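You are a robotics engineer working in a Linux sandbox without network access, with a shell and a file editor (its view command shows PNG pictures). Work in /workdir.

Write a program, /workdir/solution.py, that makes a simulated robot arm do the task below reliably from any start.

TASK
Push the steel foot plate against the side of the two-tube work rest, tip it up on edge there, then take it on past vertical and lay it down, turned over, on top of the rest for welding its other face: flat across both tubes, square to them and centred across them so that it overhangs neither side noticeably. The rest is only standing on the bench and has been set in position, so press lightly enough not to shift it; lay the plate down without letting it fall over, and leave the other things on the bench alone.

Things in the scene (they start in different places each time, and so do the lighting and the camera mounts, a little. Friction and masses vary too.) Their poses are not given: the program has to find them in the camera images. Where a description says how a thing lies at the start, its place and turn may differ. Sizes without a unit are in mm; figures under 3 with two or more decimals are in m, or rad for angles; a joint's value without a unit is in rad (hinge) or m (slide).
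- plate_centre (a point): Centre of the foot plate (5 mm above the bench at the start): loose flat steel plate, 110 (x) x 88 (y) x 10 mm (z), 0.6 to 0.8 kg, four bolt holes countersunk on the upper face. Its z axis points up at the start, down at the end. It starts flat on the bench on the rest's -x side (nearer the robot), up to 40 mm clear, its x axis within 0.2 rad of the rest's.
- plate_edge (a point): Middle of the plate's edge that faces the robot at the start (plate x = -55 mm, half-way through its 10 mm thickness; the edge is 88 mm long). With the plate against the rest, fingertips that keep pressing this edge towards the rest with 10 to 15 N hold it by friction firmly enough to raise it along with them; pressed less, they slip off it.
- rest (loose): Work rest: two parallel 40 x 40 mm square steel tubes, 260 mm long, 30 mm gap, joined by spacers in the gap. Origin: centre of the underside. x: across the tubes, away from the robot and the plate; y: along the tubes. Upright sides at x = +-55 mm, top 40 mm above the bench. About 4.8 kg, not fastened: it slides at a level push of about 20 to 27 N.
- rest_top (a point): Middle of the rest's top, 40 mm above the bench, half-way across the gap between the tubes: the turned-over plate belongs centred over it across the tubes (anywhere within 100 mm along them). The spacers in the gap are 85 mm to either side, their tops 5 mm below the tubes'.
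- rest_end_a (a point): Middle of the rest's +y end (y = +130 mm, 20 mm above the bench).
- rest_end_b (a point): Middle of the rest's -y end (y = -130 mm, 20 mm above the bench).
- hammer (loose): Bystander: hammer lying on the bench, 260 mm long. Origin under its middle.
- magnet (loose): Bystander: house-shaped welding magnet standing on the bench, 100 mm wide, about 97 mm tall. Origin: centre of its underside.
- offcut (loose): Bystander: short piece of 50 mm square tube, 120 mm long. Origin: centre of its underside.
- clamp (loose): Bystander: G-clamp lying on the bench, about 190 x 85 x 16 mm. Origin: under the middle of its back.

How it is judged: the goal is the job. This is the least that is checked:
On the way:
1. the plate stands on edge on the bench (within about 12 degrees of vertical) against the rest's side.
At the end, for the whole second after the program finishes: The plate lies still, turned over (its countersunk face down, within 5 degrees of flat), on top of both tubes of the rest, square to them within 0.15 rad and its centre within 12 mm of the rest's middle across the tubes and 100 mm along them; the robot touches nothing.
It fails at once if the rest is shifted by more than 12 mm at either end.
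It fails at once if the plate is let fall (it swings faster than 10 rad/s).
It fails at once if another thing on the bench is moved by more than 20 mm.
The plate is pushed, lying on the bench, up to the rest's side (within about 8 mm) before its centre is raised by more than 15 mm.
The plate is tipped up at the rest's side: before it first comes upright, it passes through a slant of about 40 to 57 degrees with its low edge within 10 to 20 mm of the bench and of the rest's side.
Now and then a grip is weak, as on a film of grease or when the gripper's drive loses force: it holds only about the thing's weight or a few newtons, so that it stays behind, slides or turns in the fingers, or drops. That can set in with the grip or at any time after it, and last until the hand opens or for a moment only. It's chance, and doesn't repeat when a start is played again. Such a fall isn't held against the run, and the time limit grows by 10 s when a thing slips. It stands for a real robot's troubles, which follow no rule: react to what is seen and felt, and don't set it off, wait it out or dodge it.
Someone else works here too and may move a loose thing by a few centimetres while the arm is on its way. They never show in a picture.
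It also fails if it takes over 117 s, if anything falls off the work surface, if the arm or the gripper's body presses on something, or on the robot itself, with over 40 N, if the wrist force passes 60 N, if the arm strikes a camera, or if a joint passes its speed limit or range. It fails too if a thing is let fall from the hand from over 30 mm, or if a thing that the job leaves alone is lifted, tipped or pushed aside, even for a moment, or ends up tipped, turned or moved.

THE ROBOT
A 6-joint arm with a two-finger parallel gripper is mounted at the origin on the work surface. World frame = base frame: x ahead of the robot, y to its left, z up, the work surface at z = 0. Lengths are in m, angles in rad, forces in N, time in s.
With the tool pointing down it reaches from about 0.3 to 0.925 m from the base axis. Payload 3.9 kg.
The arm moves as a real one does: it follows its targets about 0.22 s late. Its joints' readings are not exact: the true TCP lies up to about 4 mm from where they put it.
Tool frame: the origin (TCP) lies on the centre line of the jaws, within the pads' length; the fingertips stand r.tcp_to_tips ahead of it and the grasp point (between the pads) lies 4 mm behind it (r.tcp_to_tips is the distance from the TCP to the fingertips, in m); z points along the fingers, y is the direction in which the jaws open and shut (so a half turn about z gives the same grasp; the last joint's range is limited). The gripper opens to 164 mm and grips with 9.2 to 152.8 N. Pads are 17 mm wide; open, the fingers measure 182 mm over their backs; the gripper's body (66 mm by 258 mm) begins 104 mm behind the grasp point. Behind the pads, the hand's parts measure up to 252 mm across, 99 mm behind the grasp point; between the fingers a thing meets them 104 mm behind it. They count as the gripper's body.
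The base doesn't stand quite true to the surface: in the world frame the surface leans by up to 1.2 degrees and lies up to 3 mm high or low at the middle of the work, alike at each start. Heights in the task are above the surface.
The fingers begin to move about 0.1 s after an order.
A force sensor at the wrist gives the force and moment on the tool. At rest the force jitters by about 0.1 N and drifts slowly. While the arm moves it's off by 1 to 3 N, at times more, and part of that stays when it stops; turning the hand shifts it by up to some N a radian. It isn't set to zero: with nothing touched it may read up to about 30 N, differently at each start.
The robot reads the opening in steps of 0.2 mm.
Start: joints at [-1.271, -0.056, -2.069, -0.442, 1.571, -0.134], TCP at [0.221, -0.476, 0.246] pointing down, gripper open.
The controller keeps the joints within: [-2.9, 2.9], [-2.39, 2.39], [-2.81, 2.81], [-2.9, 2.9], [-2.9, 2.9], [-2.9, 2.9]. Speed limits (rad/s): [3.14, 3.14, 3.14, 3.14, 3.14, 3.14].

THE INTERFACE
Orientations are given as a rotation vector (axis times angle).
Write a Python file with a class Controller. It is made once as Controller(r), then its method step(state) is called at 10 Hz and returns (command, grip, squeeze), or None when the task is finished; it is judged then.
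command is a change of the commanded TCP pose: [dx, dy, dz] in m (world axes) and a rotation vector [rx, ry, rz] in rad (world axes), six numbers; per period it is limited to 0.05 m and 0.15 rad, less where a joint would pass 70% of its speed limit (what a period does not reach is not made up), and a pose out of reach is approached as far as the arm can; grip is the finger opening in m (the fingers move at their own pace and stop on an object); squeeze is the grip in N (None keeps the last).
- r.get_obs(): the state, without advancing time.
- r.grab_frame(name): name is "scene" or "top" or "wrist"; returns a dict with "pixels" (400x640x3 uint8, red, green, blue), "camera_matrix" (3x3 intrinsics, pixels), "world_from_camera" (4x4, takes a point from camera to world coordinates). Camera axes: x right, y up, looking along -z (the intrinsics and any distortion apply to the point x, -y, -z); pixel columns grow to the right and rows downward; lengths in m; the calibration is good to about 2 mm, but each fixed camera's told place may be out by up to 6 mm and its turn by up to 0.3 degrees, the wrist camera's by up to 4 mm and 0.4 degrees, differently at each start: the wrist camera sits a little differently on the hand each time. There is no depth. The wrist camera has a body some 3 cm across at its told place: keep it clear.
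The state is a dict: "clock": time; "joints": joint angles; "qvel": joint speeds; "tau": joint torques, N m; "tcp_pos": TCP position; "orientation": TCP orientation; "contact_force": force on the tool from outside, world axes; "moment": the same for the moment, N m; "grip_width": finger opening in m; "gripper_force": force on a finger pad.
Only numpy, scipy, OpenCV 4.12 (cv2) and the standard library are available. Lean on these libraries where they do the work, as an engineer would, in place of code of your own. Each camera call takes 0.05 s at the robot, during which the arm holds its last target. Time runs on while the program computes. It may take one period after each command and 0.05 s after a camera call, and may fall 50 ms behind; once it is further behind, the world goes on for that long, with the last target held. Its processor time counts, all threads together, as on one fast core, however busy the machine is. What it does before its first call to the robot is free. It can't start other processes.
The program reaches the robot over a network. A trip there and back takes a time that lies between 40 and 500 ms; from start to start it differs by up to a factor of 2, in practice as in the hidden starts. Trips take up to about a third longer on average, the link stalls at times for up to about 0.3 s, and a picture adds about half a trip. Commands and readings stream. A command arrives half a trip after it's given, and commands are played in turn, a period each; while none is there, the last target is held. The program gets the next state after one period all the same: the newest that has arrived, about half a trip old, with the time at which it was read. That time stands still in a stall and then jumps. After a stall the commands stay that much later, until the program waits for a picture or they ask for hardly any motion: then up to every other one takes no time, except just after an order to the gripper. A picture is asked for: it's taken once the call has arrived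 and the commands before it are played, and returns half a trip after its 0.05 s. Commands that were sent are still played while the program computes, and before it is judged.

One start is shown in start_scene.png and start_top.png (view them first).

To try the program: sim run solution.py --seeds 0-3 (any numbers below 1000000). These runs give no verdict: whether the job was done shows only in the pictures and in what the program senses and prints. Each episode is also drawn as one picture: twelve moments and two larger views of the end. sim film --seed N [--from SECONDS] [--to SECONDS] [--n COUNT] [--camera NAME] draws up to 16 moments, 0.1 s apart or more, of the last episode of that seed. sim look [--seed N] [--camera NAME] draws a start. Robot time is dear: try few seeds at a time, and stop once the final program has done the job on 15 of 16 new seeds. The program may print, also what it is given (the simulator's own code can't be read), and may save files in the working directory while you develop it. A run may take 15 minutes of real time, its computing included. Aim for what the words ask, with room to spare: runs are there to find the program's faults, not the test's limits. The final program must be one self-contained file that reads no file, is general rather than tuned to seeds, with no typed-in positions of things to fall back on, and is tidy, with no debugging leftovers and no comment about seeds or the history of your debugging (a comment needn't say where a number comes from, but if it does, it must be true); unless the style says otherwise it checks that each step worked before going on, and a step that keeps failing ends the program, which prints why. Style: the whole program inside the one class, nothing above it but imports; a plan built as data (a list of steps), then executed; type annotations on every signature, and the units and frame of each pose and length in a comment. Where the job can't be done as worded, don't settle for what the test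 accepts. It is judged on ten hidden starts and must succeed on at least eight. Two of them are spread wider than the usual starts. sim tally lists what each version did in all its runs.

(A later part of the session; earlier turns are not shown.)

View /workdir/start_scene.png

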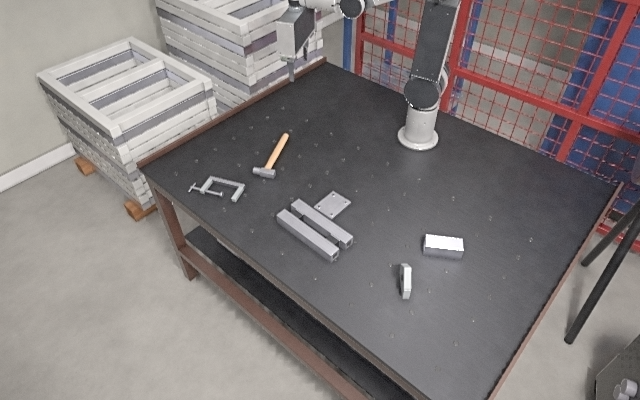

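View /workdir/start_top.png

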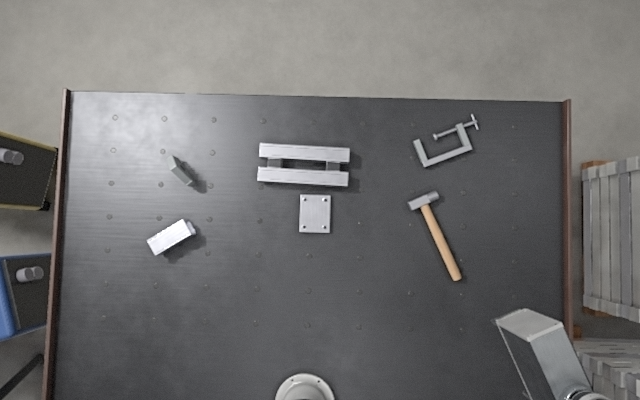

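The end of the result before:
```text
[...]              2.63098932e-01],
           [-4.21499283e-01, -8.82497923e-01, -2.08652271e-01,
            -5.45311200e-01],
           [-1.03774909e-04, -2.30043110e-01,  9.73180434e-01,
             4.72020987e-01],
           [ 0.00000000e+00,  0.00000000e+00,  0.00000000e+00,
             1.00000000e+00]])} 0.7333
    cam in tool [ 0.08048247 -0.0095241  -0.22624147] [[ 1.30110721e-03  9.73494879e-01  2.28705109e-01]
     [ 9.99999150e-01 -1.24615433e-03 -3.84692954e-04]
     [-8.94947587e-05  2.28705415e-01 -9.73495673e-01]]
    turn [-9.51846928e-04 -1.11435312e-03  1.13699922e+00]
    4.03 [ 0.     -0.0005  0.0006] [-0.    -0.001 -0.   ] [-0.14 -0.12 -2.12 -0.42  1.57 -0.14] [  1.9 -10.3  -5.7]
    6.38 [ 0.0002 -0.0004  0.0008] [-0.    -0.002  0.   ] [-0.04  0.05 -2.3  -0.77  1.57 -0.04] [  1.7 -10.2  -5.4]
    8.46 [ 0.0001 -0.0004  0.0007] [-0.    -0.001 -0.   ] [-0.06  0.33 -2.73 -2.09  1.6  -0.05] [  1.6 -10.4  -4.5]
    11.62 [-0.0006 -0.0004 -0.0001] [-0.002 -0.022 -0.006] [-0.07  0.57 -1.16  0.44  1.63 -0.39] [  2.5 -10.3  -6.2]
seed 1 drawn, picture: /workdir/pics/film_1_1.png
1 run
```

```bash
cd /workdir && cat > dev/v0.py <<'E'
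import pickle,cv2,numpy as np
log,fr=pickle.load(open('dev/p0.pkl','rb'))
ims=[f['pixels'][...,::-1] for n,f,s in fr[3:]]
print([n for n,f,s in fr[3:]])
cv2.imwrite('dev/a.png',np.vstack([np.hstack(ims[i:i+2]) for i in (0,2,4,6)]))
for l in log[:45]: print(round(l['clock'],3),np.round(l['tcp_pos'],4),np.round(l['cmd'][:3],4),np.round(l['contact_force'],2))
E
python3 dev/v0.py
```

View /workdir/dev/a.png

View /workdir/pics/film_1_1.png

```text
['wrist', 'top', 'scene', 'wrist', 'wrist', 'scene', 'wrist', 'scene']
0.0 [ 0.2205 -0.476   0.2459] [0.0122 0.0207 0.0002] [  1.78 -11.73  -5.28]
0.833 [ 0.2205 -0.476   0.2459] [0.0122 0.0207 0.0002] [  1.73 -11.59  -5.12]
0.908 [ 0.2205 -0.476   0.2459] [0.0122 0.0207 0.0002] [  1.89 -11.63  -5.49]
1.025 [ 0.2223 -0.4735  0.2462] [0.0122 0.0207 0.0002] [  0.07 -14.08  -5.25]
1.133 [ 0.23   -0.461   0.2466] [0.0122 0.0207 0.0002] [  0.57 -12.47  -5.54]
1.225 [ 0.2394 -0.4454  0.2469] [0.0122 0.0207 0.0002] [  0.88 -11.93  -5.03]
1.333 [ 0.2519 -0.4247  0.2472] [0.0122 0.0207 0.0002] [  3.04 -11.49  -4.51]
1.425 [ 0.2624 -0.4069  0.2474] [0.0122 0.0207 0.0002] [  3.6  -10.83  -5.9 ]
1.533 [ 0.2751 -0.3854  0.2476] [0.0122 0.0207 0.0002] [  1.6  -10.78  -4.97]
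1.625 [ 0.2861 -0.3669  0.2478] [0.0122 0.0207 0.0002] [  1.49 -10.68  -5.86]
1.725 [ 0.2982 -0.3464  0.2479] [0.0122 0.0207 0.0002] [  1.23 -11.57  -5.39]
1.833 [ 0.3113 -0.3241  0.2481] [0.0122 0.0207 0.0002] [  2.06 -11.06  -3.85]
1.917 [ 0.3214 -0.3069  0.2482] [0.0122 0.0207 0.0002] [  2.2  -11.22  -4.44]
2.025 [ 0.3345 -0.2845  0.2484] [0.0122 0.0207 0.0002] [  2.07 -11.24  -5.73]
2.133 [ 0.3476 -0.2621  0.2485] [0.0122 0.0207 0.0002] [ 0.91 -9.74 -5.6 ]
2.225 [ 0.3587 -0.2432  0.2487] [0.0122 0.0207 0.0002] [  4.18 -10.04  -5.38]
2.333 [ 0.3719 -0.2208  0.2488] [0.0122 0.0207 0.0002] [  2.44 -11.2   -4.89]
2.425 [ 0.3826 -0.2016  0.2487] [0.0122 0.0207 0.0002] [  2.25 -11.64  -4.69]
2.533 [ 0.3949 -0.1788  0.2482] [0.0122 0.0207 0.0002] [ 1.69 -9.85 -5.3 ]
2.625 [ 0.4059 -0.1599  0.2484] [0.0122 0.0207 0.0002] [  2.4  -10.22  -4.33]
2.733 [ 0.419  -0.1376  0.2486] [0.0122 0.0207 0.0002] [  1.83 -11.27  -4.71]
2.833 [ 0.4311 -0.117   0.2488] [0.0122 0.0207 0.0002] [  2.5  -10.74  -4.92]
2.933 [ 0.4432 -0.0964  0.2491] [0.0122 0.0207 0.0002] [  1.55 -10.7   -4.23]
3.033 [ 0.4552 -0.0758  0.2493] [0. 0. 0.] [  3.07 -10.83  -5.48]
3.133 [ 0.4673 -0.0552  0.2495] [0. 0. 0.] [  1.48 -10.54  -4.45]
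3.217 [ 0.4774 -0.038   0.2497] [0. 0. 0.] [  3.   -10.13  -5.9 ]
3.333 [ 0.4896 -0.0169  0.2499] [0. 0. 0.] [ 2.71 -8.42 -6.1 ]
3.425 [ 0.4947 -0.0078  0.25  ] [0. 0. 0.] [ 3.67 -8.56 -5.21]
3.525 [ 0.4976 -0.0034  0.2502] [0. 0. 0.] [ 2.45 -9.54 -5.52]
3.633 [ 0.499  -0.0016  0.2504] [0. 0. 0.] [  2.95 -10.05  -5.78]
3.725 [ 0.4995 -0.001   0.2505] [0. 0. 0.] [  2.75 -10.05  -5.82]
3.825 [ 0.4998 -0.0007  0.2505] [0. 0. 0.] [  2.42 -10.01  -6.04]
3.925 [ 0.5    -0.0006  0.2506] [0. 0. 0.] [  2.4  -10.22  -5.61]
4.025 [ 0.5    -0.0005  0.2506] [ 0.    0.01 -0.02] [  1.89 -10.25  -5.69]
4.992 [ 5.001e-01 -4.000e-04  2.506e-01] [ 0.    0.01 -0.02] [  2.04 -10.19  -5.82]
5.083 [ 5.001e-01 -4.000e-04  2.506e-01] [ 0.    0.01 -0.02] [ 1.77 -9.96 -5.77]
5.192 [0.5017 0.0016 0.2479] [ 0.    0.01 -0.02] [  2.66 -11.45  -1.71]
5.292 [0.5018 0.0076 0.2354] [ 0.    0.01 -0.02] [  1.66 -11.59  -4.37]
5.392 [0.5019 0.0159 0.2185] [0. 0. 0.] [  1.81 -10.73  -6.01]
5.467 [0.502  0.0226 0.205 ] [0. 0. 0.] [  2.12 -10.49  -5.  ]
5.592 [0.5022 0.0344 0.1814] [0. 0. 0.] [ 2.68 -9.41 -5.62]
5.692 [0.5015 0.0424 0.165 ] [0. 0. 0.] [ 2.04 -9.69 -7.71]
5.792 [0.501  0.0466 0.1568] [0. 0. 0.] [ 2.3  -9.97 -6.55]
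5.875 [0.5008 0.0482 0.1538] [0. 0. 0.] [  2.04 -10.35  -5.81]
5.967 [0.5007 0.049  0.1523] [0. 0. 0.] [  1.52 -10.02  -5.43]
```

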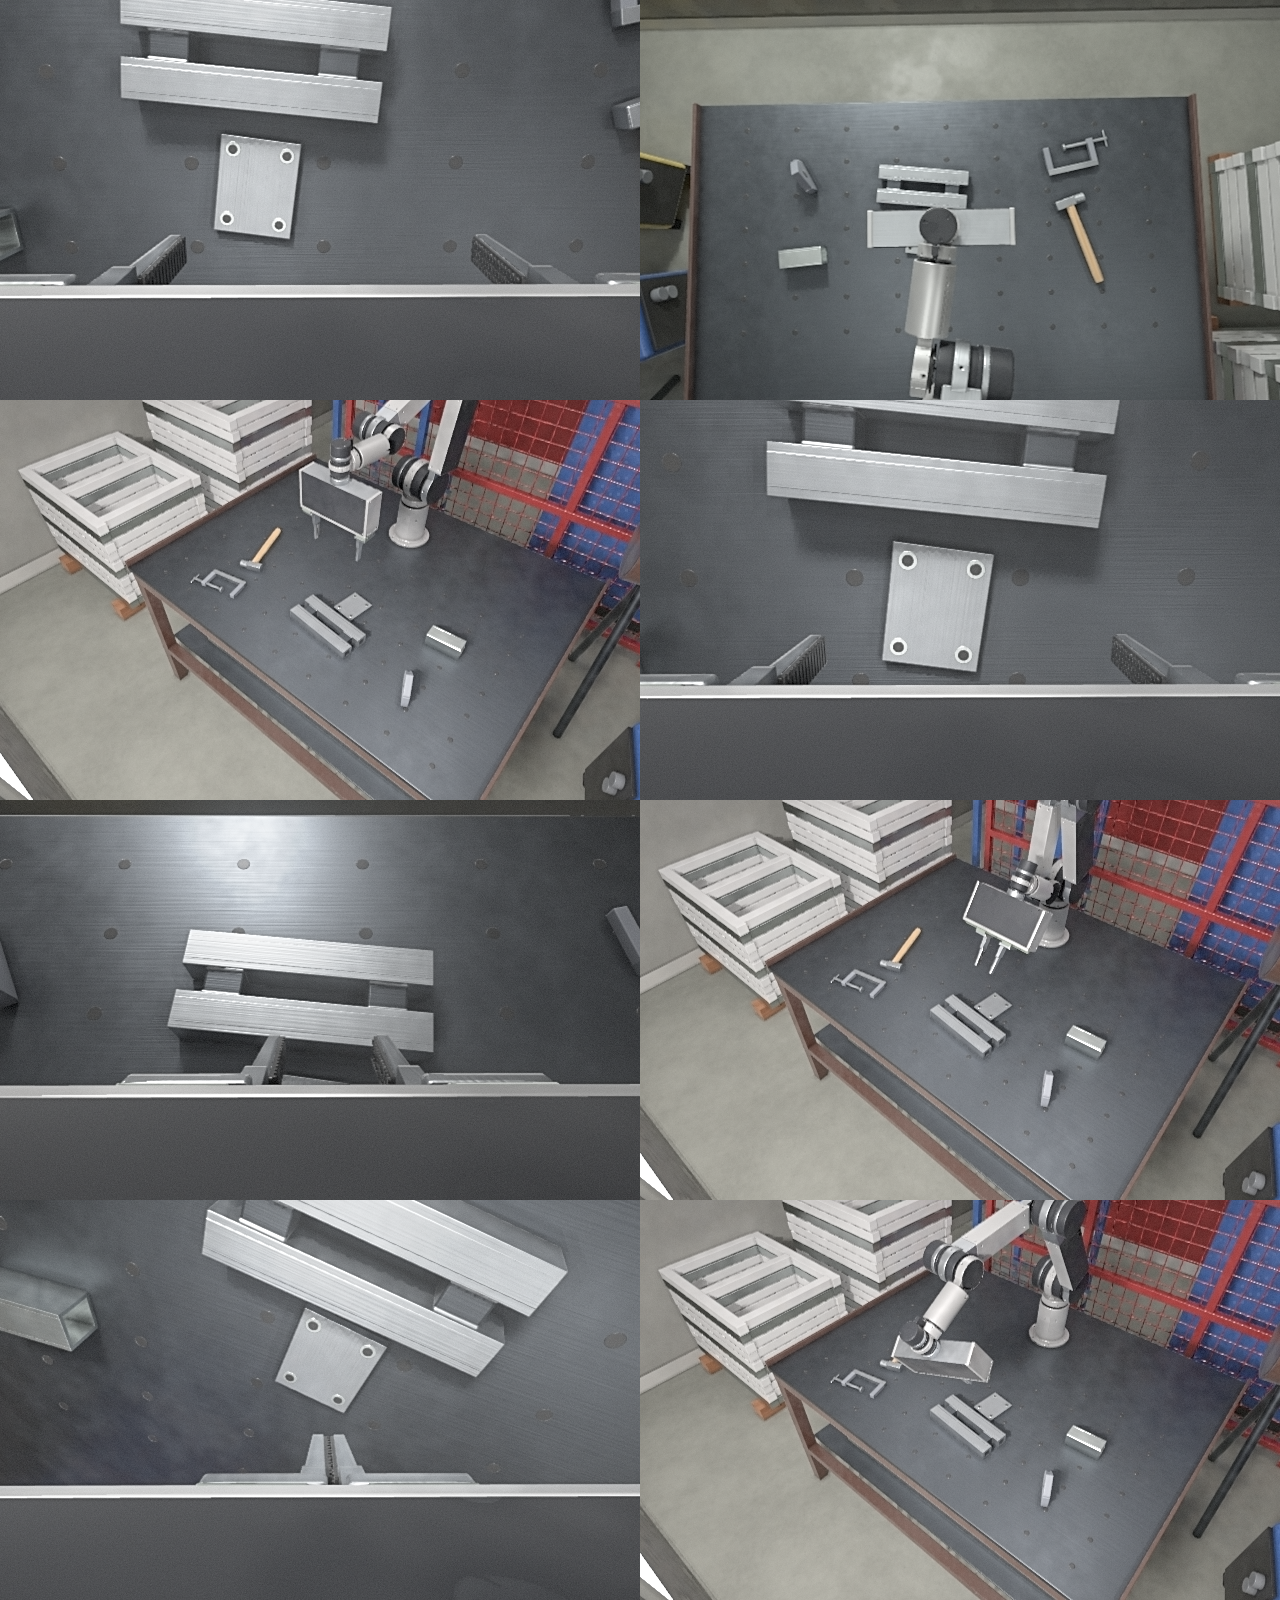

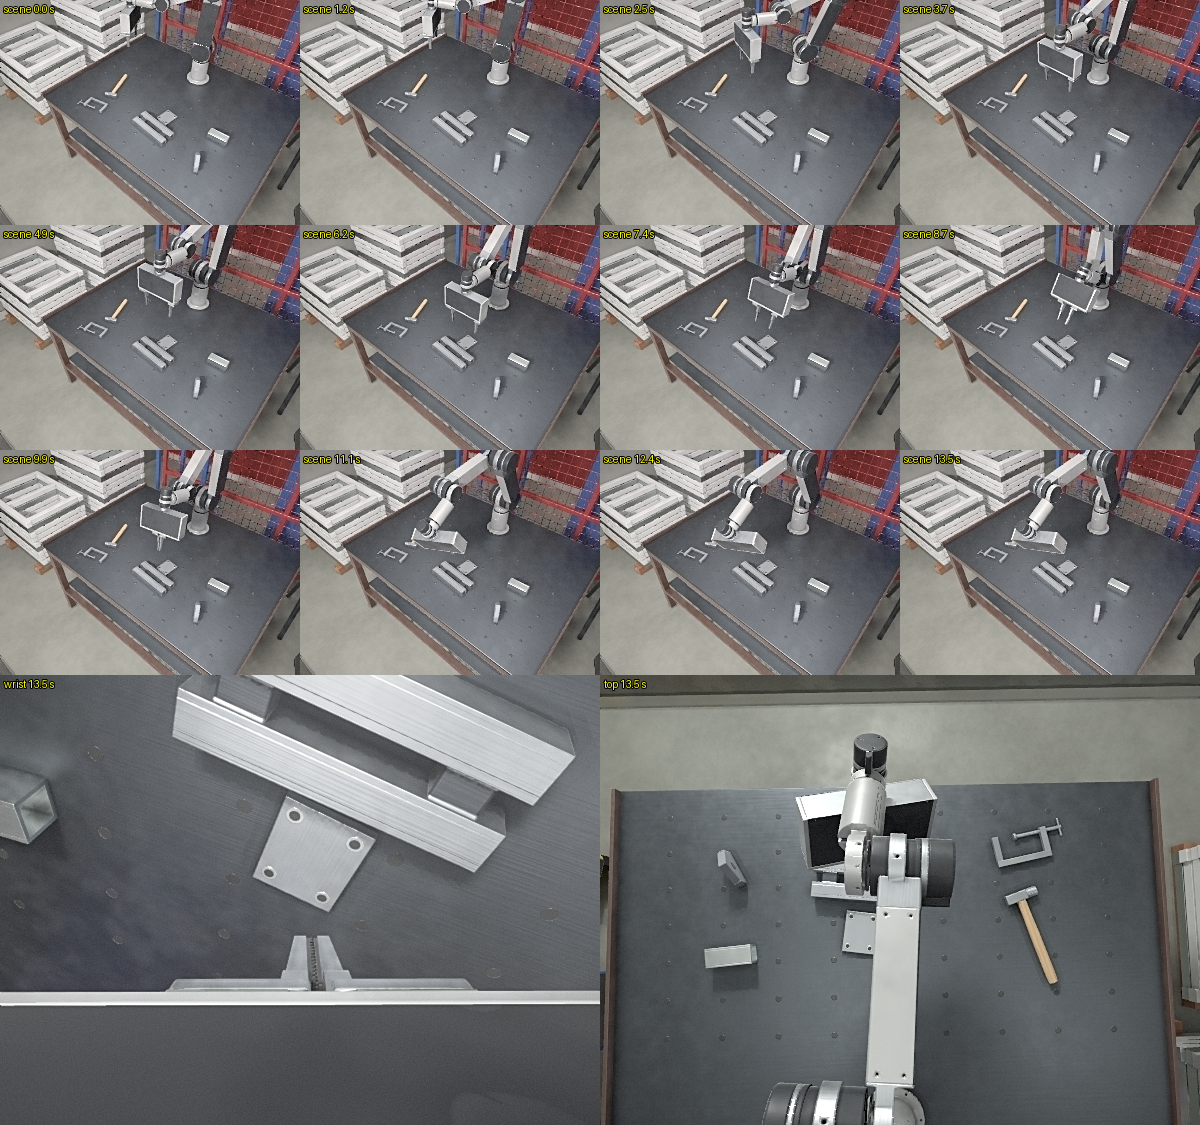

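```bash
cd /workdir && cat > dev/kin.py <<'E'
import pickle,numpy as np
from scipy.spatial.transform import Rotation as R
from scipy.optimize import least_squares
np.set_printoptions(precision=4,suppress=True,linewidth=160)
def fk(q,P):
    h,a2,a3,d4,d5,d6,ox,oz=P
    R1=R.from_rotvec([0,0,q[0]]).as_matrix()
    ry=lambda a:R.from_rotvec([0,a,0]).as_matrix()
    p=np.array([0,0,h]);A=R1@ry(q[1]);p=p+A@[0,0,a2];e=p.copy()
    A=A@ry(-q[2]);p=p+A@[ox,d4,a3];w=p.copy()
    A=A@ry(q[3]);p=p+A@[oz,0,d5]
    A=A@R.from_rotvec([0,0,-(q[4]-np.pi/2)*SG]).as_matrix()
    p=p+A@[d6,0,0]
    A=A@R.from_rotvec([q[5]*S6,0,0]).as_matrix()@np.array([[0,0,1],[0,-1,0],[1,0,0]])
    return p,A,e,w
SG,S6=1,1
log,fr=pickle.load(open('dev/p0.pkl','rb'))
best=None
for SG in(1,-1):
  for S6 in(1,-1):
    def res(P):
        o=[]
        for l in log[::2]:
            p,A,_,_=fk(l['joints'],P);o+=list(p-l['tcp_pos'])+list((R.from_matrix(A)*R.from_rotvec(l['orientation']).inv()).as_rotvec())
        return np.array(o)
    s=least_squares(res,[.2,.4,.4,0,.1,.3,0,0]);print(SG,S6,s.x,np.abs(s.fun).max())
    if best is None or s.cost<best[0]:best=(s.cost,SG,S6,s.x)
_,SG,S6,P=best
D=R.from_matrix(np.diag([1,-1,-1.]))
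def ik(p,tilt,yaw=0):
    Rt=R.from_rotvec([0,0,yaw])*R.from_rotvec([0,np.radians(tilt),0])*D
    def f(q):
        a,A,_,_=fk(q,P);return np.r_[a-p,.3*(R.from_matrix(A)*Rt.inv()).as_rotvec()]
    s=least_squares(f,[0,.2,-2,-.7,1.57,0]);return s.x,np.abs(s.fun).max(),fk(s.x,P)[3]
for x,z in((.42,.005),(.46,.005),(.5,.005),(.52,.1),(.6,.1),(.62,.045),(.68,.045),(.75,.045)):
    for t in(-60,-45,-30,30,45,60):
        q,e,w=ik([x,0,z],t);print(x,z,t,q,round(e,4),w)
E
python3 dev/kin.py
```

```text
1 1 [ 0.2749  0.4242  0.3567  0.0703  0.2222 -0.2962  0.0008  0.5944] 0.19960039581674024
1 -1 [ 0.2749  0.4242  0.3567  0.0703  0.2222 -0.2962  0.0008  0.5944] 0.5761074417783958
-1 1 [ 0.2735  0.423   0.3556  0.0702  0.2226  0.2973  0.     -0.    ] 3.262409231652441e-10
-1 -1 [ 0.2735  0.423   0.3556  0.0702  0.2226  0.2973  0.     -0.    ] 0.6410399422189997
0.42 0.005 -60 [-0.4468  2.086  -2.3443 -3.8609  1.9543 -0.2351] 0.0 [ 0.0543  0.0519 -0.0339]
0.42 0.005 -45 [-0.3414  1.9772 -2.6117 -3.7739  1.8098 -0.2461] 0.0 [0.0571 0.0542 0.0625]
0.42 0.005 -30 [-0.2618  1.7167 -2.8318 -3.4865  1.7006 -0.228 ] 0.0 [0.0835 0.0503 0.154 ]
0.42 0.005 30 [-0.1238  0.4009 -2.1227 -0.4325  1.509  -0.1074] 0.0 [0.3769 0.0239 0.3731]
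0.42 0.005 45 [-0.1117  0.5614 -1.8271 -0.0354  1.4919 -0.0791] 0.0 [0.4733 0.0176 0.3722]
0.42 0.005 60 [-0.1039  0.765  -1.5182  0.3324  1.4809 -0.0521] 0.0 [0.5663 0.0116 0.3462]
0.46 0.005 -60 [-0.3541  1.946  -2.317  -3.7113  1.8758 -0.1828] 0.0 [ 0.0931  0.0405 -0.036 ]
0.46 0.005 -45 [-0.285   1.7868 -2.576  -3.5568  1.7709 -0.2043] 0.0 [0.0956 0.0452 0.0611]
0.46 0.005 -30 [-0.2275  1.4442 -2.7581 -3.1439  1.6838 -0.1979] 0.0 [0.1223 0.0438 0.1533]
0.46 0.005 30 [-0.1156  0.4658 -2.0035 -0.3778  1.5131 -0.1003] 0.0 [0.4168 0.0223 0.3732]
0.46 0.005 45 [-0.105   0.6299 -1.6937  0.0298  1.4966 -0.0744] 0.0 [0.5132 0.0165 0.3722]
0.46 0.005 60 [-0.098   0.8402 -1.3609  0.4149  1.4859 -0.0491] 0.0 [0.6063 0.0109 0.3462]
0.5 0.005 -60 [-0.2938  1.8278 -2.277  -3.562   1.8243 -0.1501] 0.0 [ 0.1325  0.0333 -0.037 ]
0.5 0.005 -45 [-0.2448  1.6275 -2.5233 -3.3502  1.743  -0.1748] 0.0 [0.1347 0.0387 0.0602]
0.5 0.005 -30 [-0.2012  1.2578 -2.6712 -2.8731  1.6709 -0.1749] 0.0 [0.1615 0.0387 0.1528]
0.5 0.005 30 [-0.1085  0.5316 -1.8793 -0.3191  1.5166 -0.094 ] 0.0 [0.4567 0.0209 0.3733]
0.5 0.005 45 [-0.099   0.7016 -1.5519  0.1003  1.5008 -0.0702] 0.0 [0.5532 0.0156 0.3723]
0.5 0.005 60 [-0.0929  0.9231 -1.1866  0.5065  1.4904 -0.0465] 0.0 [0.6463 0.0104 0.3463]
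0.52 0.1 -60 [-0.2708  1.5766 -2.4921 -3.5289  1.8046 -0.1379] 0.0 [0.1523 0.0306 0.0577]
0.52 0.1 -45 [-0.2287  1.2822 -2.693  -3.1766  1.7318 -0.1631] 0.0 [0.1544 0.0362 0.1549]
0.52 0.1 -30 [-0.1903  0.7483 -2.7281 -2.4213  1.6655 -0.1653] 0.0 [0.1812 0.0366 0.2477]
0.52 0.1 30 [-0.1052  0.4194 -1.7201 -0.0476  1.5183 -0.0912] 0.0 [0.4766 0.0203 0.4683]
0.52 0.1 45 [-0.0963  0.6224 -1.3836  0.3479  1.5027 -0.0682] 0.0 [0.5731 0.0152 0.4673]
0.52 0.1 60 [-0.0905  0.8689 -1.0027  0.7446  1.4925 -0.0453] 0.0 [0.6662 0.0101 0.4413]
0.6 0.1 -60 [-0.2065  1.3753 -2.3393 -3.1817  1.7493 -0.1044] 0.0 [0.2318 0.0232 0.0569]
0.6 0.1 -45 [-0.1812  1.0644 -2.4979 -2.7687  1.6985 -0.1288] 0.0 [0.2337 0.0286 0.1541]
0.6 0.1 -30 [-0.1562  0.6797 -2.4996 -2.1269  1.6487 -0.1356] 0.0 [0.2603 0.0301 0.2472]
0.6 0.1 30 [-0.0939  0.5851 -1.4452  0.0621  1.5239 -0.0814] 0.0 [0.5565 0.0181 0.4684]
0.6 0.1 45 [-0.0868  0.8132 -1.0334  0.5077  1.5095 -0.0614] 0.0 [0.6531 0.0137 0.4674]
0.6 0.1 60 [-0.082   1.1576 -0.4189  1.04    1.4998 -0.0411] 0.0 [0.7462 0.0091 0.4413]
0.62 0.045 -60 [-0.1949  1.4864 -2.1818 -3.1363  1.7394 -0.0984] 0.0 [0.2518 0.0219 0.0018]
0.62 0.045 -45 [-0.1722  1.2154 -2.3661 -2.7887  1.6923 -0.1224] 0.0 [0.2535 0.0272 0.099 ]
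0.62 0.045 -30 [-0.1496  0.8778 -2.4125 -2.2382  1.6454 -0.1298] 0.0 [0.2802 0.0288 0.1921]
0.62 0.045 30 [-0.0915  0.6906 -1.4312 -0.0292  1.5251 -0.0793] 0.0 [0.5764 0.0176 0.4134]
0.62 0.045 45 [-0.0847  0.9129 -1.0014  0.4401  1.5109 -0.06  ] 0.0 [0.6731 0.0133 0.4124]
0.62 0.045 60 [-0.0801  1.2991 -0.2737  1.0438  1.5014 -0.0401] 0.0 [0.7662 0.0089 0.3863]
0.68 0.045 -60 [-0.167   1.4168 -2.0506 -2.9377  1.7152 -0.0841] 0.0 [0.3116 0.0187 0.0015]
0.68 0.045 -45 [-0.1501  1.1533 -2.2166 -2.5788  1.6767 -0.1065] 0.0 [0.3132 0.0237 0.0987]
0.68 0.045 -30 [-0.1326  0.8668 -2.2438 -2.0596  1.6369 -0.115 ] 0.0 [0.3398 0.0255 0.1919]
0.68 0.045 30 [-0.0849  0.8208 -1.1803  0.0917  1.5284 -0.0735] 0.0 [0.6363 0.0164 0.4135]
0.68 0.045 45 [-0.079   1.1048 -0.6105  0.6394  1.515  -0.0559] 0.0 [0.733  0.0124 0.4124]
0.68 0.045 60 [-0.0778  1.4154  0.      1.1137  1.5053 -0.0448] 0.0262 [0.7723 0.0103 0.3941]
0.75 0.045 -60 [-0.1431  1.3777 -1.876  -2.7257  1.6946 -0.0719] 0.0 [0.3815 0.016  0.0013]
0.75 0.045 -45 [-0.1305  1.13   -2.027  -2.3673  1.6629 -0.0925] 0.0 [0.383  0.0206 0.0985]
0.75 0.045 -30 [-0.1171  0.8914 -2.0376 -1.8788  1.6292 -0.1015] 0.0 [0.4095 0.0226 0.1917]
0.75 0.045 30 [-0.0782  1.0082 -0.8057  0.2792  1.5317 -0.0678] 0.0 [0.7063 0.0151 0.4135]
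0.75 0.045 45 [-0.0749  1.3916 -0.      0.9083  1.5196 -0.0559] 0.0165 [0.7692 0.0127 0.4123]
0.75 0.045 60 [-0.0755  1.4074 -0.      1.0041  1.5098 -0.0508] 0.0614 [0.7713 0.0121 0.4002]
```

```bash
cd /workdir && cat > dev/v1.py <<'E'
import pickle,cv2,numpy as np
log,fr=pickle.load(open('dev/p0.pkl','rb'))
def ortho(f,c,z,yaw,half,res):
    T=np.linalg.inv(f['world_from_camera']);P=f['camera_matrix']@np.diag([1,-1,-1.])@T[:3]
    cs,sn=np.cos(yaw),np.sin(yaw)
    ex=np.array([cs,sn,0,0]);ey=np.array([-sn,cs,0,0]);o=np.array([*c,z,1])
    M=np.c_[-ey*res,-ex*res,o+half*(ex+ey)]
    n=int(2*half/res)
    return cv2.warpPerspective(f['pixels'][...,::-1],P@M,(n,n),flags=cv2.INTER_CUBIC|cv2.WARP_INVERSE_MAP)
f=fr[6][1]
a=ortho(f,(.5,.075),.01,-.11,.08,.0002)
b=ortho(fr[3][1],(.62,.06),.04,-.1,.16,.0004)
cv2.imwrite('dev/a.png',np.hstack([a,b]))
c=cv2.resize(f['pixels'][210:300,60:220,::-1],None,fx=6,fy=6,interpolation=cv2.INTER_CUBIC)
d=cv2.resize(fr[9][1]['pixels'][210:300,250:410,::-1],None,fx=6,fy=6,interpolation=cv2.INTER_CUBIC)
cv2.imwrite('dev/b.png',np.hstack([c,d]))
E
python3 dev/v1.py
```

View /workdir/dev/a.png

View /workdir/dev/b.png

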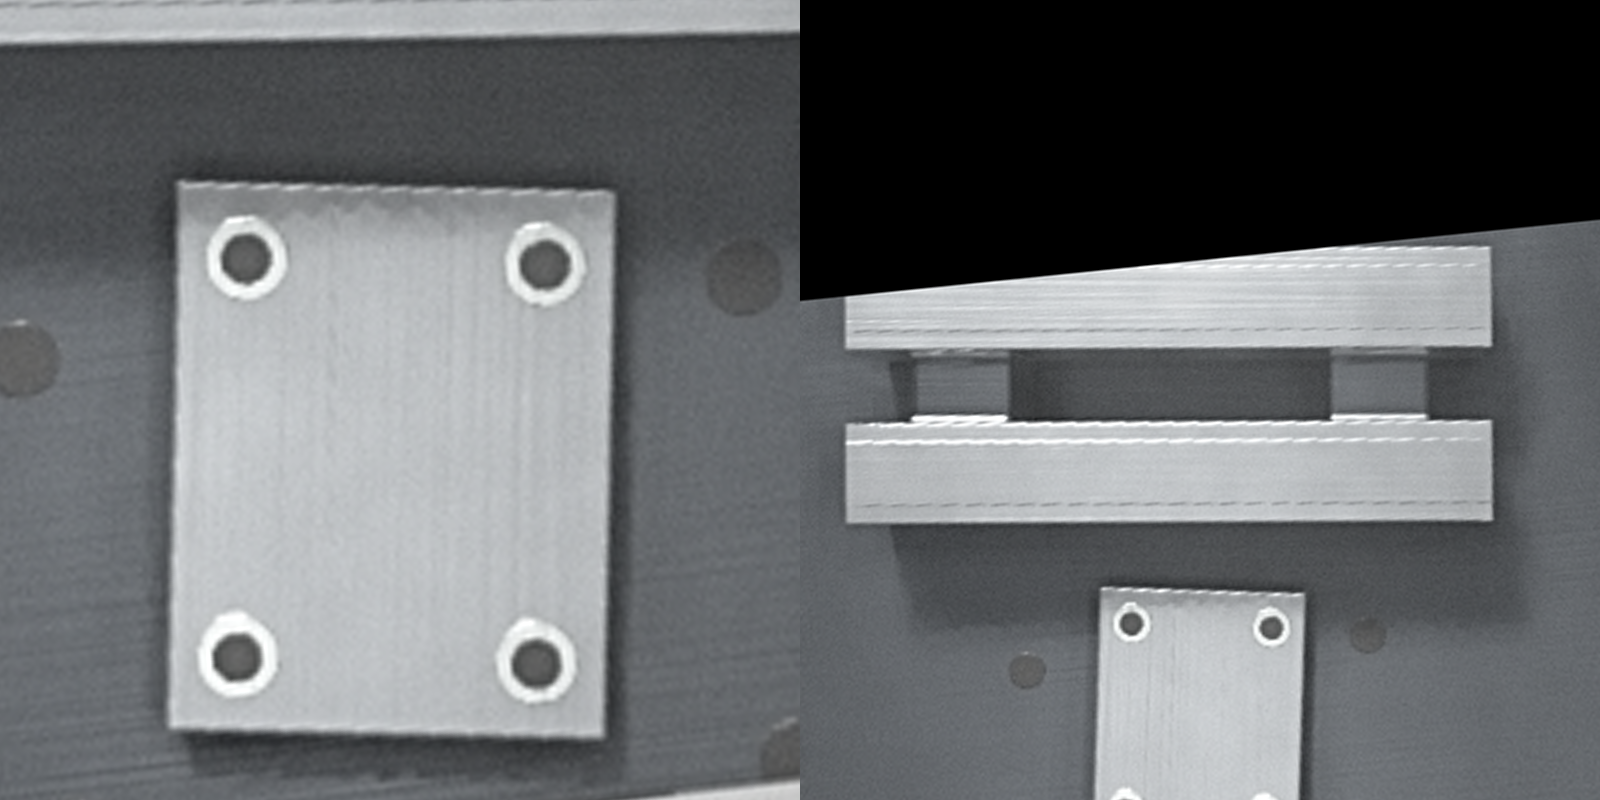

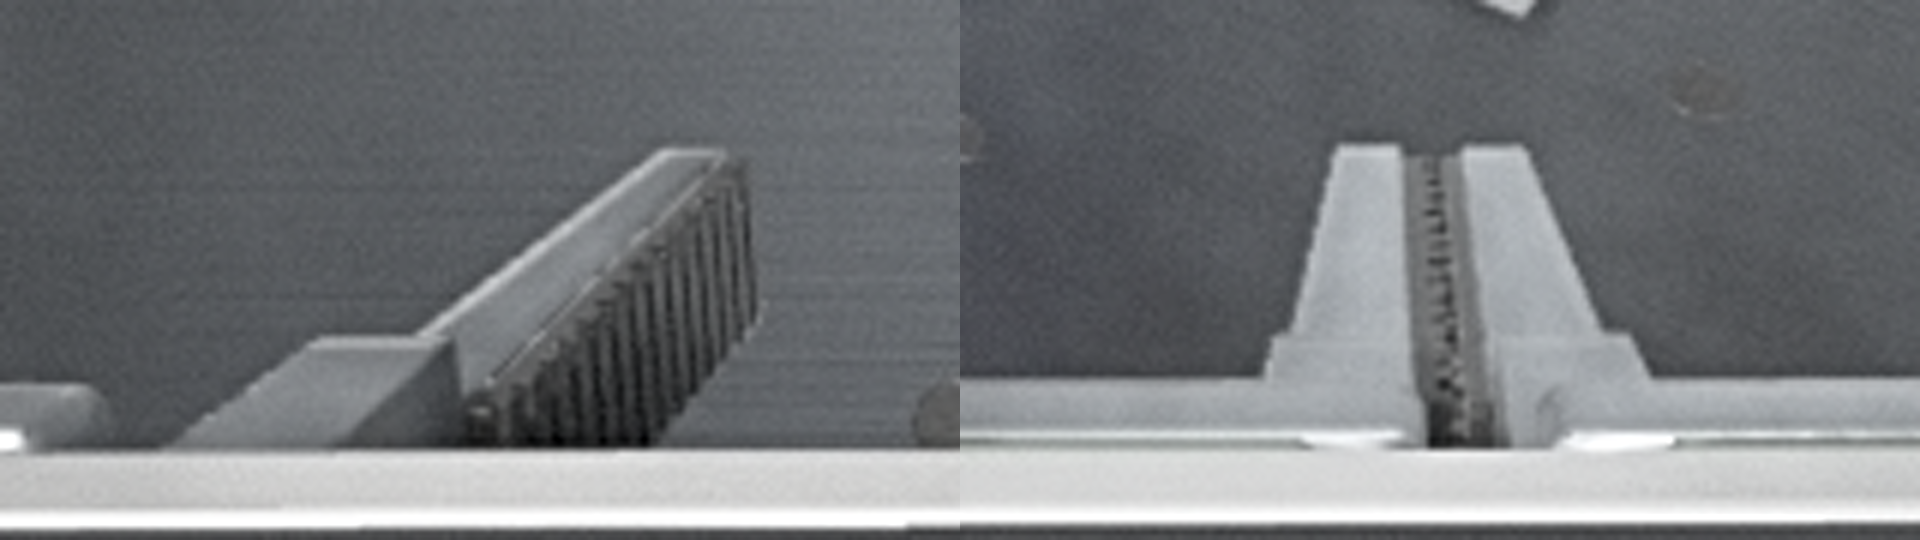

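```bash
cd /workdir && cat > dev/vis.py <<'E'
import numpy as np, cv2
from scipy.spatial.transform import Rotation as R
def poses(x,y,z,yaw,pitch=0.):
    x,y,z,yaw,pitch=np.broadcast_arrays(x,y,z,yaw,pitch)
    T=np.zeros(x.shape+(4,4));c,s,cp,sp=np.cos(yaw),np.sin(yaw),np.cos(pitch),np.sin(pitch)
    T[...,0,:]=np.stack([c*cp,-s,c*sp,x],-1);T[...,1,:]=np.stack([s*cp,c,s*sp,y],-1)
    T[...,2,:]=np.stack([-sp,0*x,cp,z],-1);T[...,3,3]=1
    return T
def ring(corners,counts):
    rows=[]
    c=np.array(corners,float)
    for a,b,n in zip(c,np.roll(c,-1,0),counts):
        for t in (np.arange(n)+.5)/n: rows.append(np.r_[a+t*(b-a),(b-a)/np.linalg.norm(b-a)])
    return np.array(rows)
def rect(cx,hx,hy,z,nx,ny): return ring([(cx-hx,-hy,z),(cx+hx,-hy,z),(cx+hx,hy,z),(cx-hx,hy,z)],[nx,ny,nx,ny])
def holes(z,r=.005):
    a=np.arange(8)*np.pi/4
    return np.vstack([np.c_[x+r*np.cos(a),y+r*np.sin(a),z+0*a,np.sin(a),-np.cos(a),0*a] for x in(-.04,.04) for y in(-.03,.03)])
REST=np.vstack([rect(c,.02,.13,.04,3,8) for c in(-.035,.035)])
PL=np.vstack([rect(0,.055,.044,.005,7,6),holes(.005)])
def grads(f,blur):
    g=np.log(cv2.cvtColor(f['pixels'],cv2.COLOR_RGB2GRAY).astype(np.float32)+20)
    g=cv2.GaussianBlur(g,(0,0),blur);k=2.5*np.hypot(blur,.8)/8
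    return cv2.merge([cv2.Sobel(g,cv2.CV_32F,1,0)*k,cv2.Sobel(g,cv2.CV_32F,0,1)*k]).astype(np.float32)
def proj(f): return f['camera_matrix']@np.diag([1,-1,-1.])@np.linalg.inv(f['world_from_camera'])[:3]
def score(f,G,model,T):
    out=[]
    p=np.c_[model[:,:3],np.ones(len(model))].T.astype(np.float32);t=model[:,3:].T.astype(np.float32)
    for i in range(0,len(T),2000):
        H=(proj(f)@T[i:i+2000]).astype(np.float32).transpose(1,0,2)
        a=H@p;d=H[...,:3]@t
        u,v=a[0]/a[2],a[1]/a[2];du,dv=d[0]-u*d[2],d[1]-v*d[2]
        g=cv2.remap(G,u,v,cv2.INTER_LINEAR)
        c=(g[...,0]*dv-g[...,1]*du)/np.sqrt(du*du+dv*dv)
        c=c/(np.abs(c)+.25)
        out.append(np.maximum(c,-.5*c).mean(1))
    return np.concatenate(out)
def fit(f,model,place,lo,hi,step,blur):
    step=np.array(step,float)
    Q=np.stack(np.meshgrid(*[np.arange(a,b+1e-9,s) for a,b,s in zip(lo,hi,step)]),-1).reshape(-1,len(lo))
    nb=np.stack(np.meshgrid(*[[-1,0,1]]*len(lo)),-1).reshape(-1,len(lo))
    for keep in(60,20,8,3,1):
        s=score(f,grads(f,blur),model,place(*Q.T));o=np.argsort(-s)[:keep];best=Q[o[0]],s[o[0]]
        step/=2;blur=max(blur/1.5,.7);Q=(Q[o][:,None]+nb*step).reshape(-1,len(lo))
    return best
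def draw(f,model,T,k=2):
    im=cv2.resize(f['pixels'][...,::-1],None,fx=k,fy=k)
    a=proj(f)@T@np.c_[model[:,:3],np.ones(len(model))].T
    for u,v in (a[:2]/a[2]).T: cv2.circle(im,(int((u+.5)*k),int((v+.5)*k)),1,(0,0,255),-1)
    return im
E
cat > dev/v2.py <<'E'
import pickle,time,sys;sys.path.insert(0,'dev')
from vis import *
log,fr=pickle.load(open('dev/p0.pkl','rb'))
for i in (0,3,6,9):
    f=fr[i][1];t=time.process_time()
    if i==0: q,s=fit(f,REST,lambda x,y,a:poses(x,y,0,a),(.4,-.4,-.8),(.9,.4,.8),(.008,.012,.07),1.3);q0=q
    else: q,s=fit(f,REST,lambda x,y,a:poses(x,y,0,a),q0-(.06,.06,.3),q0+(.06,.06,.3),(.005,.005,.04),2.5)
    print(q,s,time.process_time()-t)
    F=poses(q[0],q[1],0,q[2])
    p,s=fit(f,PL,lambda x,y,a:F@poses(x,y,.005,a),(-.22,-.14,-.5),(-.105,.14,.5),(.004,.004,.07),2. if i else 1)
    print('  ',p,s,time.process_time()-t)
E
python3 dev/v2.py
```

```text
[ 0.63    0.0785 -0.1   ] 0.74352723 0.15103334400000012
   [-0.141    -0.00775  -0.031875] 0.70035976 0.2203213810000001
[ 0.6275   0.07225 -0.095  ] 0.5854687 0.0331331410000002
   [-0.14    -0.00775 -0.03625] 0.7672808 0.0989373870000001
[ 0.6284375  0.0725625 -0.095    ] 0.47813988 0.03245718799999997
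   [-0.14025 -0.00775 -0.03625] 0.7621975 0.09154315599999996
[ 0.628125  0.071625 -0.0925  ] 0.55303085 0.030463675999999884
   [-0.1415  -0.00775 -0.03625] 0.70838815 0.08916298
```

```bash
cd /workdir && cat > dev/exp_body.py <<'E'
import pickle
class Controller:
    def __init__(s,r):
        s.r=r; s.log=[]; s.fr=[]; s.g=s.run(); s.grip=0.164; s.sq=20; s.tag=''
    def step(s,st):
        s.st=st; s.log.append(dict(st))
        try: c=next(s.g)
        except StopIteration:
            pickle.dump((s.log,s.fr,s.F),open('/workdir/dev/p1.pkl','wb')); return None
        s.p=s.p+c[:3]; s.R=R.from_rotvec(c[3:])*s.R
        s.log[-1].update(cmd=s.p.copy(),tag=s.tag)
        return c,s.grip,s.sq
    def shot(s,n):
        f=s.r.grab_frame(n); s.fr.append((n,f,s.r.get_obs(),s.tag)); return f
    def W(s,p): return s.F[:3,:3]@(np.array(p)+[0,0,.008])+s.F[:3,3]
    def L(s,p): return s.F[:3,:3].T@(p-s.F[:3,3])-[0,0,.008]
    def O(s,t=0): return R.from_matrix(s.F[:3,:3])*R.from_rotvec([0,t,0])*R.from_rotvec([np.pi,0,0])
    def to(s,p,t=0): return np.r_[s.W(p)-s.p,(s.O(t)*s.R.inv()).as_rotvec()]
    def wait(s,n):
        for i in range(n): yield np.zeros(6)
    def move(s,p,t=0,v=0.2,w=0.7,wait=8):
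        d=s.to(p,t)
        n=int(max(np.linalg.norm(d[:3])/v,np.linalg.norm(d[3:])/w)*10)+1
        for i in range(n): yield d/n
        yield from s.wait(wait)
    def force(s): return s.F[:3,:3].T@s.st['contact_force']
    def guard(s,d,dist,v,lim):
        d=np.array(d,float);f0=np.mean([s.F[:3,:3].T@l['contact_force'] for l in s.log[-3:]],0)
        for i in range(int(dist/v*10)):
            if -(s.force()-f0)@d>lim: break
            yield np.r_[s.F[:3,:3]@d*v/10,0,0,0]
        hit=s.L(s.st['tcp_pos']); yield from s.wait(6)
        print(s.tag,'hit',hit,'now',s.L(s.st['tcp_pos']),'cmd',s.L(s.p),s.force()-f0)
        return hit
    def plate(s,f):
        p,sc=fit(f,PL,lambda x,y,a:s.F@poses(x,y,.005,a),(-.22,-.14,-.5),(-.105,.14,.5),(.004,.004,.07),2.)
        print('plate',p,sc); return p
    def run(s):
        np.set_printoptions(precision=4,suppress=True)
        s.p=np.array(s.st['tcp_pos']); s.R=R.from_rotvec(s.st['orientation'])
        q0,sc=fit(s.shot('top'),REST,lambda x,y,a:poses(x,y,0,a),(.4,-.4,-.8),(.9,.4,.8),(.008,.012,.07),1.3)
        s.F=poses(q0[0],q0[1],0,q0[2]); print(q0,sc)
        yield from s.move([-.08,0,.2],v=.3)
        f=s.shot('wrist')
        q,sc=fit(f,REST,lambda x,y,a:poses(x,y,0,a),q0-(.06,.06,.3),q0+(.06,.06,.3),(.005,.005,.04),2.5)
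        s.F=poses(q[0],q[1],0,q[2]); print(q,sc)
        p=s.plate(f); s.grip=.05; y=p[1]; x=p[0]-.055-.025
        yield from s.move([x,y,.012]); s.tag='touch'
        h=yield from s.guard([0,0,-1],.025,.004,3); z0=h[2]
        s.tag='push'
        yield from s.move([x,y,z0+.003]); s.shot('wrist')
        yield from s.move([-.165-.0085-.008,y,z0+.003],v=.03); s.shot('wrist')
        h=yield from s.guard([1,0,0],.02,.003,6); x0=h[0]+.0085+.11
        p=s.plate(s.shot('wrist')); y=p[1]
        s.tag='grip'
        yield from s.move([h[0]-.004,y,z0+.003],wait=0); s.grip=.11
        yield from s.wait(10)
        a,b=.100,.0055   # pivot on the plate, from its low corner
        yield from s.move([x0-a,y,z0+.0015],v=.03)
        s.grip=.07; s.sq=9.2
        yield from s.wait(15); s.shot('wrist'); print('w',s.st['grip_width'],s.st['gripper_force'])
        s.tag='tip'
        for k,th in enumerate(np.linspace(0,np.pi/2,61)):
            yield s.to([x0-.01*np.sin(th)-a*np.cos(th)+b*np.sin(th),y,z0+a*np.sin(th)+b*np.cos(th)-.004])
            if k in(20,40): yield from s.wait(4); s.shot('wrist')
        yield from s.wait(8); s.shot('wrist'); s.shot('scene')
        s.tag='rel'; s.grip=.11
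        yield from s.wait(10); s.shot('wrist')
        yield from s.move([-.06,y,.18]); s.shot('wrist'); s.shot('scene')
        yield from s.move([-.12,y,.18]); s.shot('wrist')
        yield from s.move([x0-.005,y,.15],wait=0)
        yield from s.move([x0-.005,y,z0+.096],v=.06)
        s.grip=.07; yield from s.wait(15); s.shot('wrist'); s.tag='lay'
        for k,ph in enumerate(np.linspace(np.pi/2,0,61)):
            L=.063
            yield s.to([x0+L*np.cos(ph)-.005*np.sin(ph),y,z0+.04+L*np.sin(ph)+.005*np.cos(ph)-.007+.004*np.cos(ph)])
            if k in(20,40): yield from s.wait(4); s.shot('wrist')
        yield from s.wait(8); s.shot('wrist'); s.shot('scene')
        s.tag='rel2'; s.grip=.11
        yield from s.wait(10); s.shot('wrist')
        yield from s.move(s.L(s.p)+[0,0,.05],wait=0)
        yield from s.move([-.06,y,.18]); s.shot('wrist')
E
cat dev/vis.py dev/exp_body.py > dev/exp1.py; sim run dev/exp1.py --seeds 1
cat > dev/v3.py <<'E'
import pickle,sys;sys.path.insert(0,'dev')
from vis import *
np.set_printoptions(precision=2,suppress=True)
log,fr,F=pickle.load(open('dev/p1.pkl','rb'))
ims=[cv2.putText(f['pixels'][:300,120:520,::-1].copy(),'%s %.1f'%(t,s['clock']),(5,20),0,.6,(0,255,255)) for n,f,s,t in fr[1:]]
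while len(ims)%5: ims.append(ims[0]*0)
cv2.imwrite('dev/a.png',np.vstack([np.hstack(ims[i:i+5]) for i in range(0,len(ims),5)]))
f0=[l for l in log if l.get('tag')=='touch'][0]['contact_force']
for i,l in enumerate(log[:-1]):
    if l['tag'] and (i%2==0): print(l['tag'],round(l['clock'],2),1e3*F[:3,:3].T@(l['tcp_pos']-F[:3,3]),1e3*F[:3,:3].T@(l['cmd']-l['tcp_pos']),F[:3,:3].T@(l['contact_force']-f0),F[:3,:3].T@l['moment'],round(l['grip_width'],4),round(l['gripper_force'],1))
E
python3 dev/v3.py
```

View /workdir/dev/a.png

```text
seed 1: stopped at 10.15 s: the force at the wrist passed 60 N (10.15 s, 0.14 s of it while the program computed)
  peaks (forces smoothed over 0.04 s; joint_speed as a share of its limit): {'wrist_N': 60.08, 'joint_speed': 0.32}
  printed:
    [ 0.63    0.0785 -0.1   ] 0.74352723
    [ 0.6291  0.0723 -0.095 ] 0.6852906
    plate [-0.1405 -0.0077 -0.0362] 0.6749869
seed 1 drawn, picture: /workdir/pics/film_2_1.png
1 run
Traceback (most recent call last):
  File "/workdir/dev/v3.py", line 4, in <module>
    log,fr,F=pickle.load(open('dev/p1.pkl','rb'))
                         ~~~~^^^^^^^^^^^^^^^^^^^
FileNotFoundError: [Errno 2] No such file or directory: 'dev/p1.pkl'
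```

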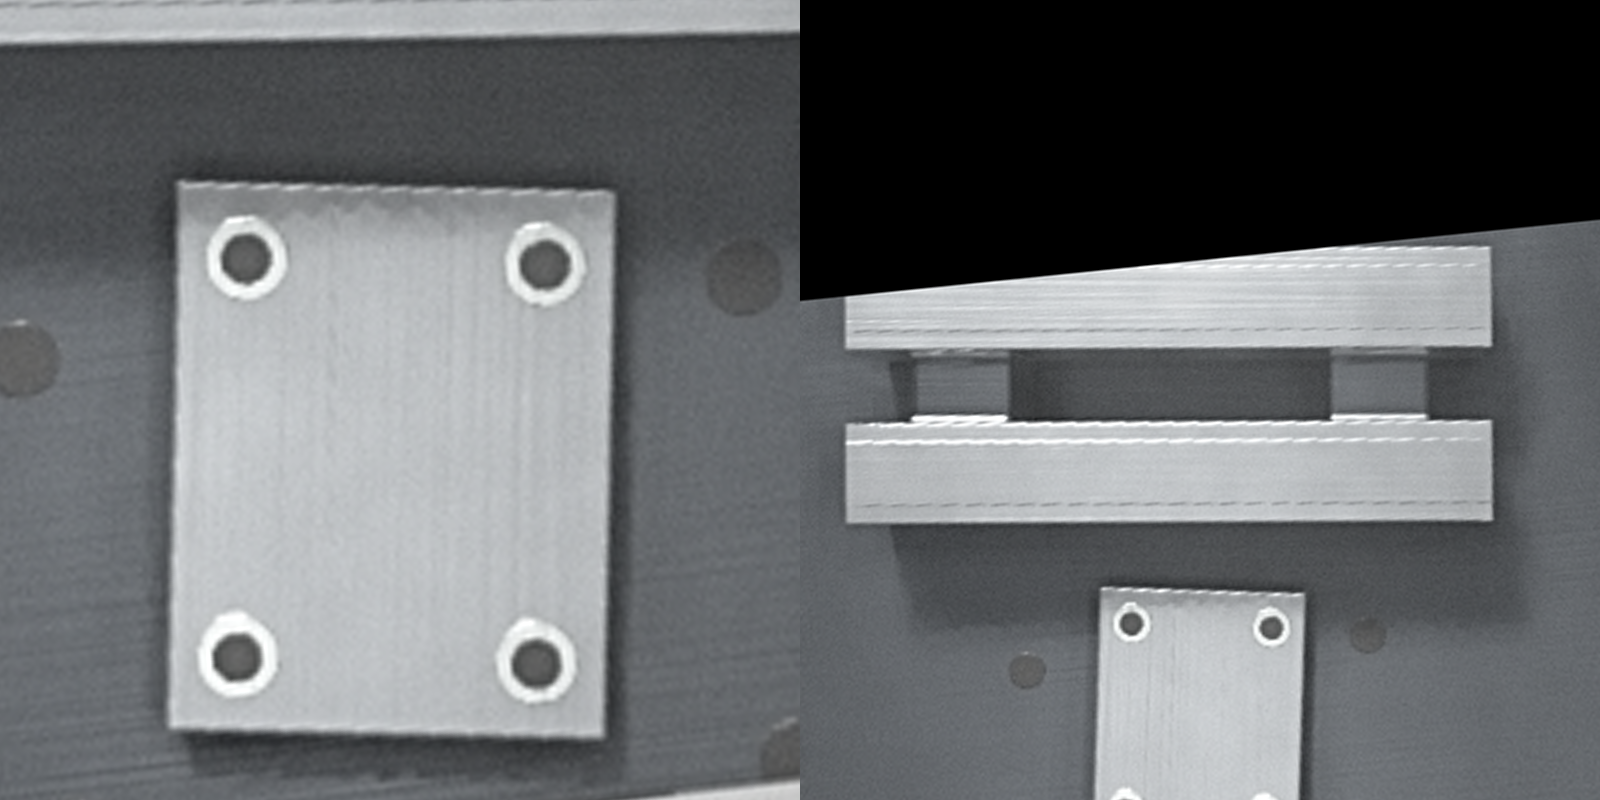

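```bash
cd /workdir && python3 - <<'E'
s=open('dev/exp_body.py').read()
s=s.replace("s.tag=''\n","s.tag=''; s.out=open('/workdir/dev/p1.pkl','wb')\n")
s=s.replace("pickle.dump((s.log,s.fr,s.F),open('/workdir/dev/p1.pkl','wb')); return None","return None")
s=s.replace("tag=s.tag)\n","tag=s.tag,F=s.F); pickle.dump(('s',s.log[-1]),s.out); s.out.flush()\n")
s=s.replace("s.fr.append((n,f,s.r.get_obs(),s.tag))","pickle.dump(('f',(n,f,s.r.get_obs(),s.tag)),s.out)")
s=s.replace("[x,y,.012]","[x,y,.004]").replace(".025,.004,3)",".025,.001,2)").replace(".02,.003,6",".02,.001,5").replace("-.0085-.008","-.0085-.006")
open('dev/exp_body.py','w').write(s)
s=open('dev/v3.py').read()
s=s.replace("log,fr,F=pickle.load(open('dev/p1.pkl','rb'))","""log,fr=[],[];fh=open('dev/p1.pkl','rb')
while 1:
    try:k,v=pickle.load(fh)
    except Exception:break
    (log if k=='s' else fr).append(v)
F=log[-1]['F']""").replace("log[:-1]","log").replace("(i%2==0)","(i%3==0 or i>len(log)-15 or l['tag']=='touch')")
open('dev/v3.py','w').write(s)
E
sim film --seed 1 --from 5.5 --to 10.1 --n 6 --camera wrist
```

```text
picture: /workdir/pics/part_0_1.png
```

View /workdir/pics/part_0_1.png

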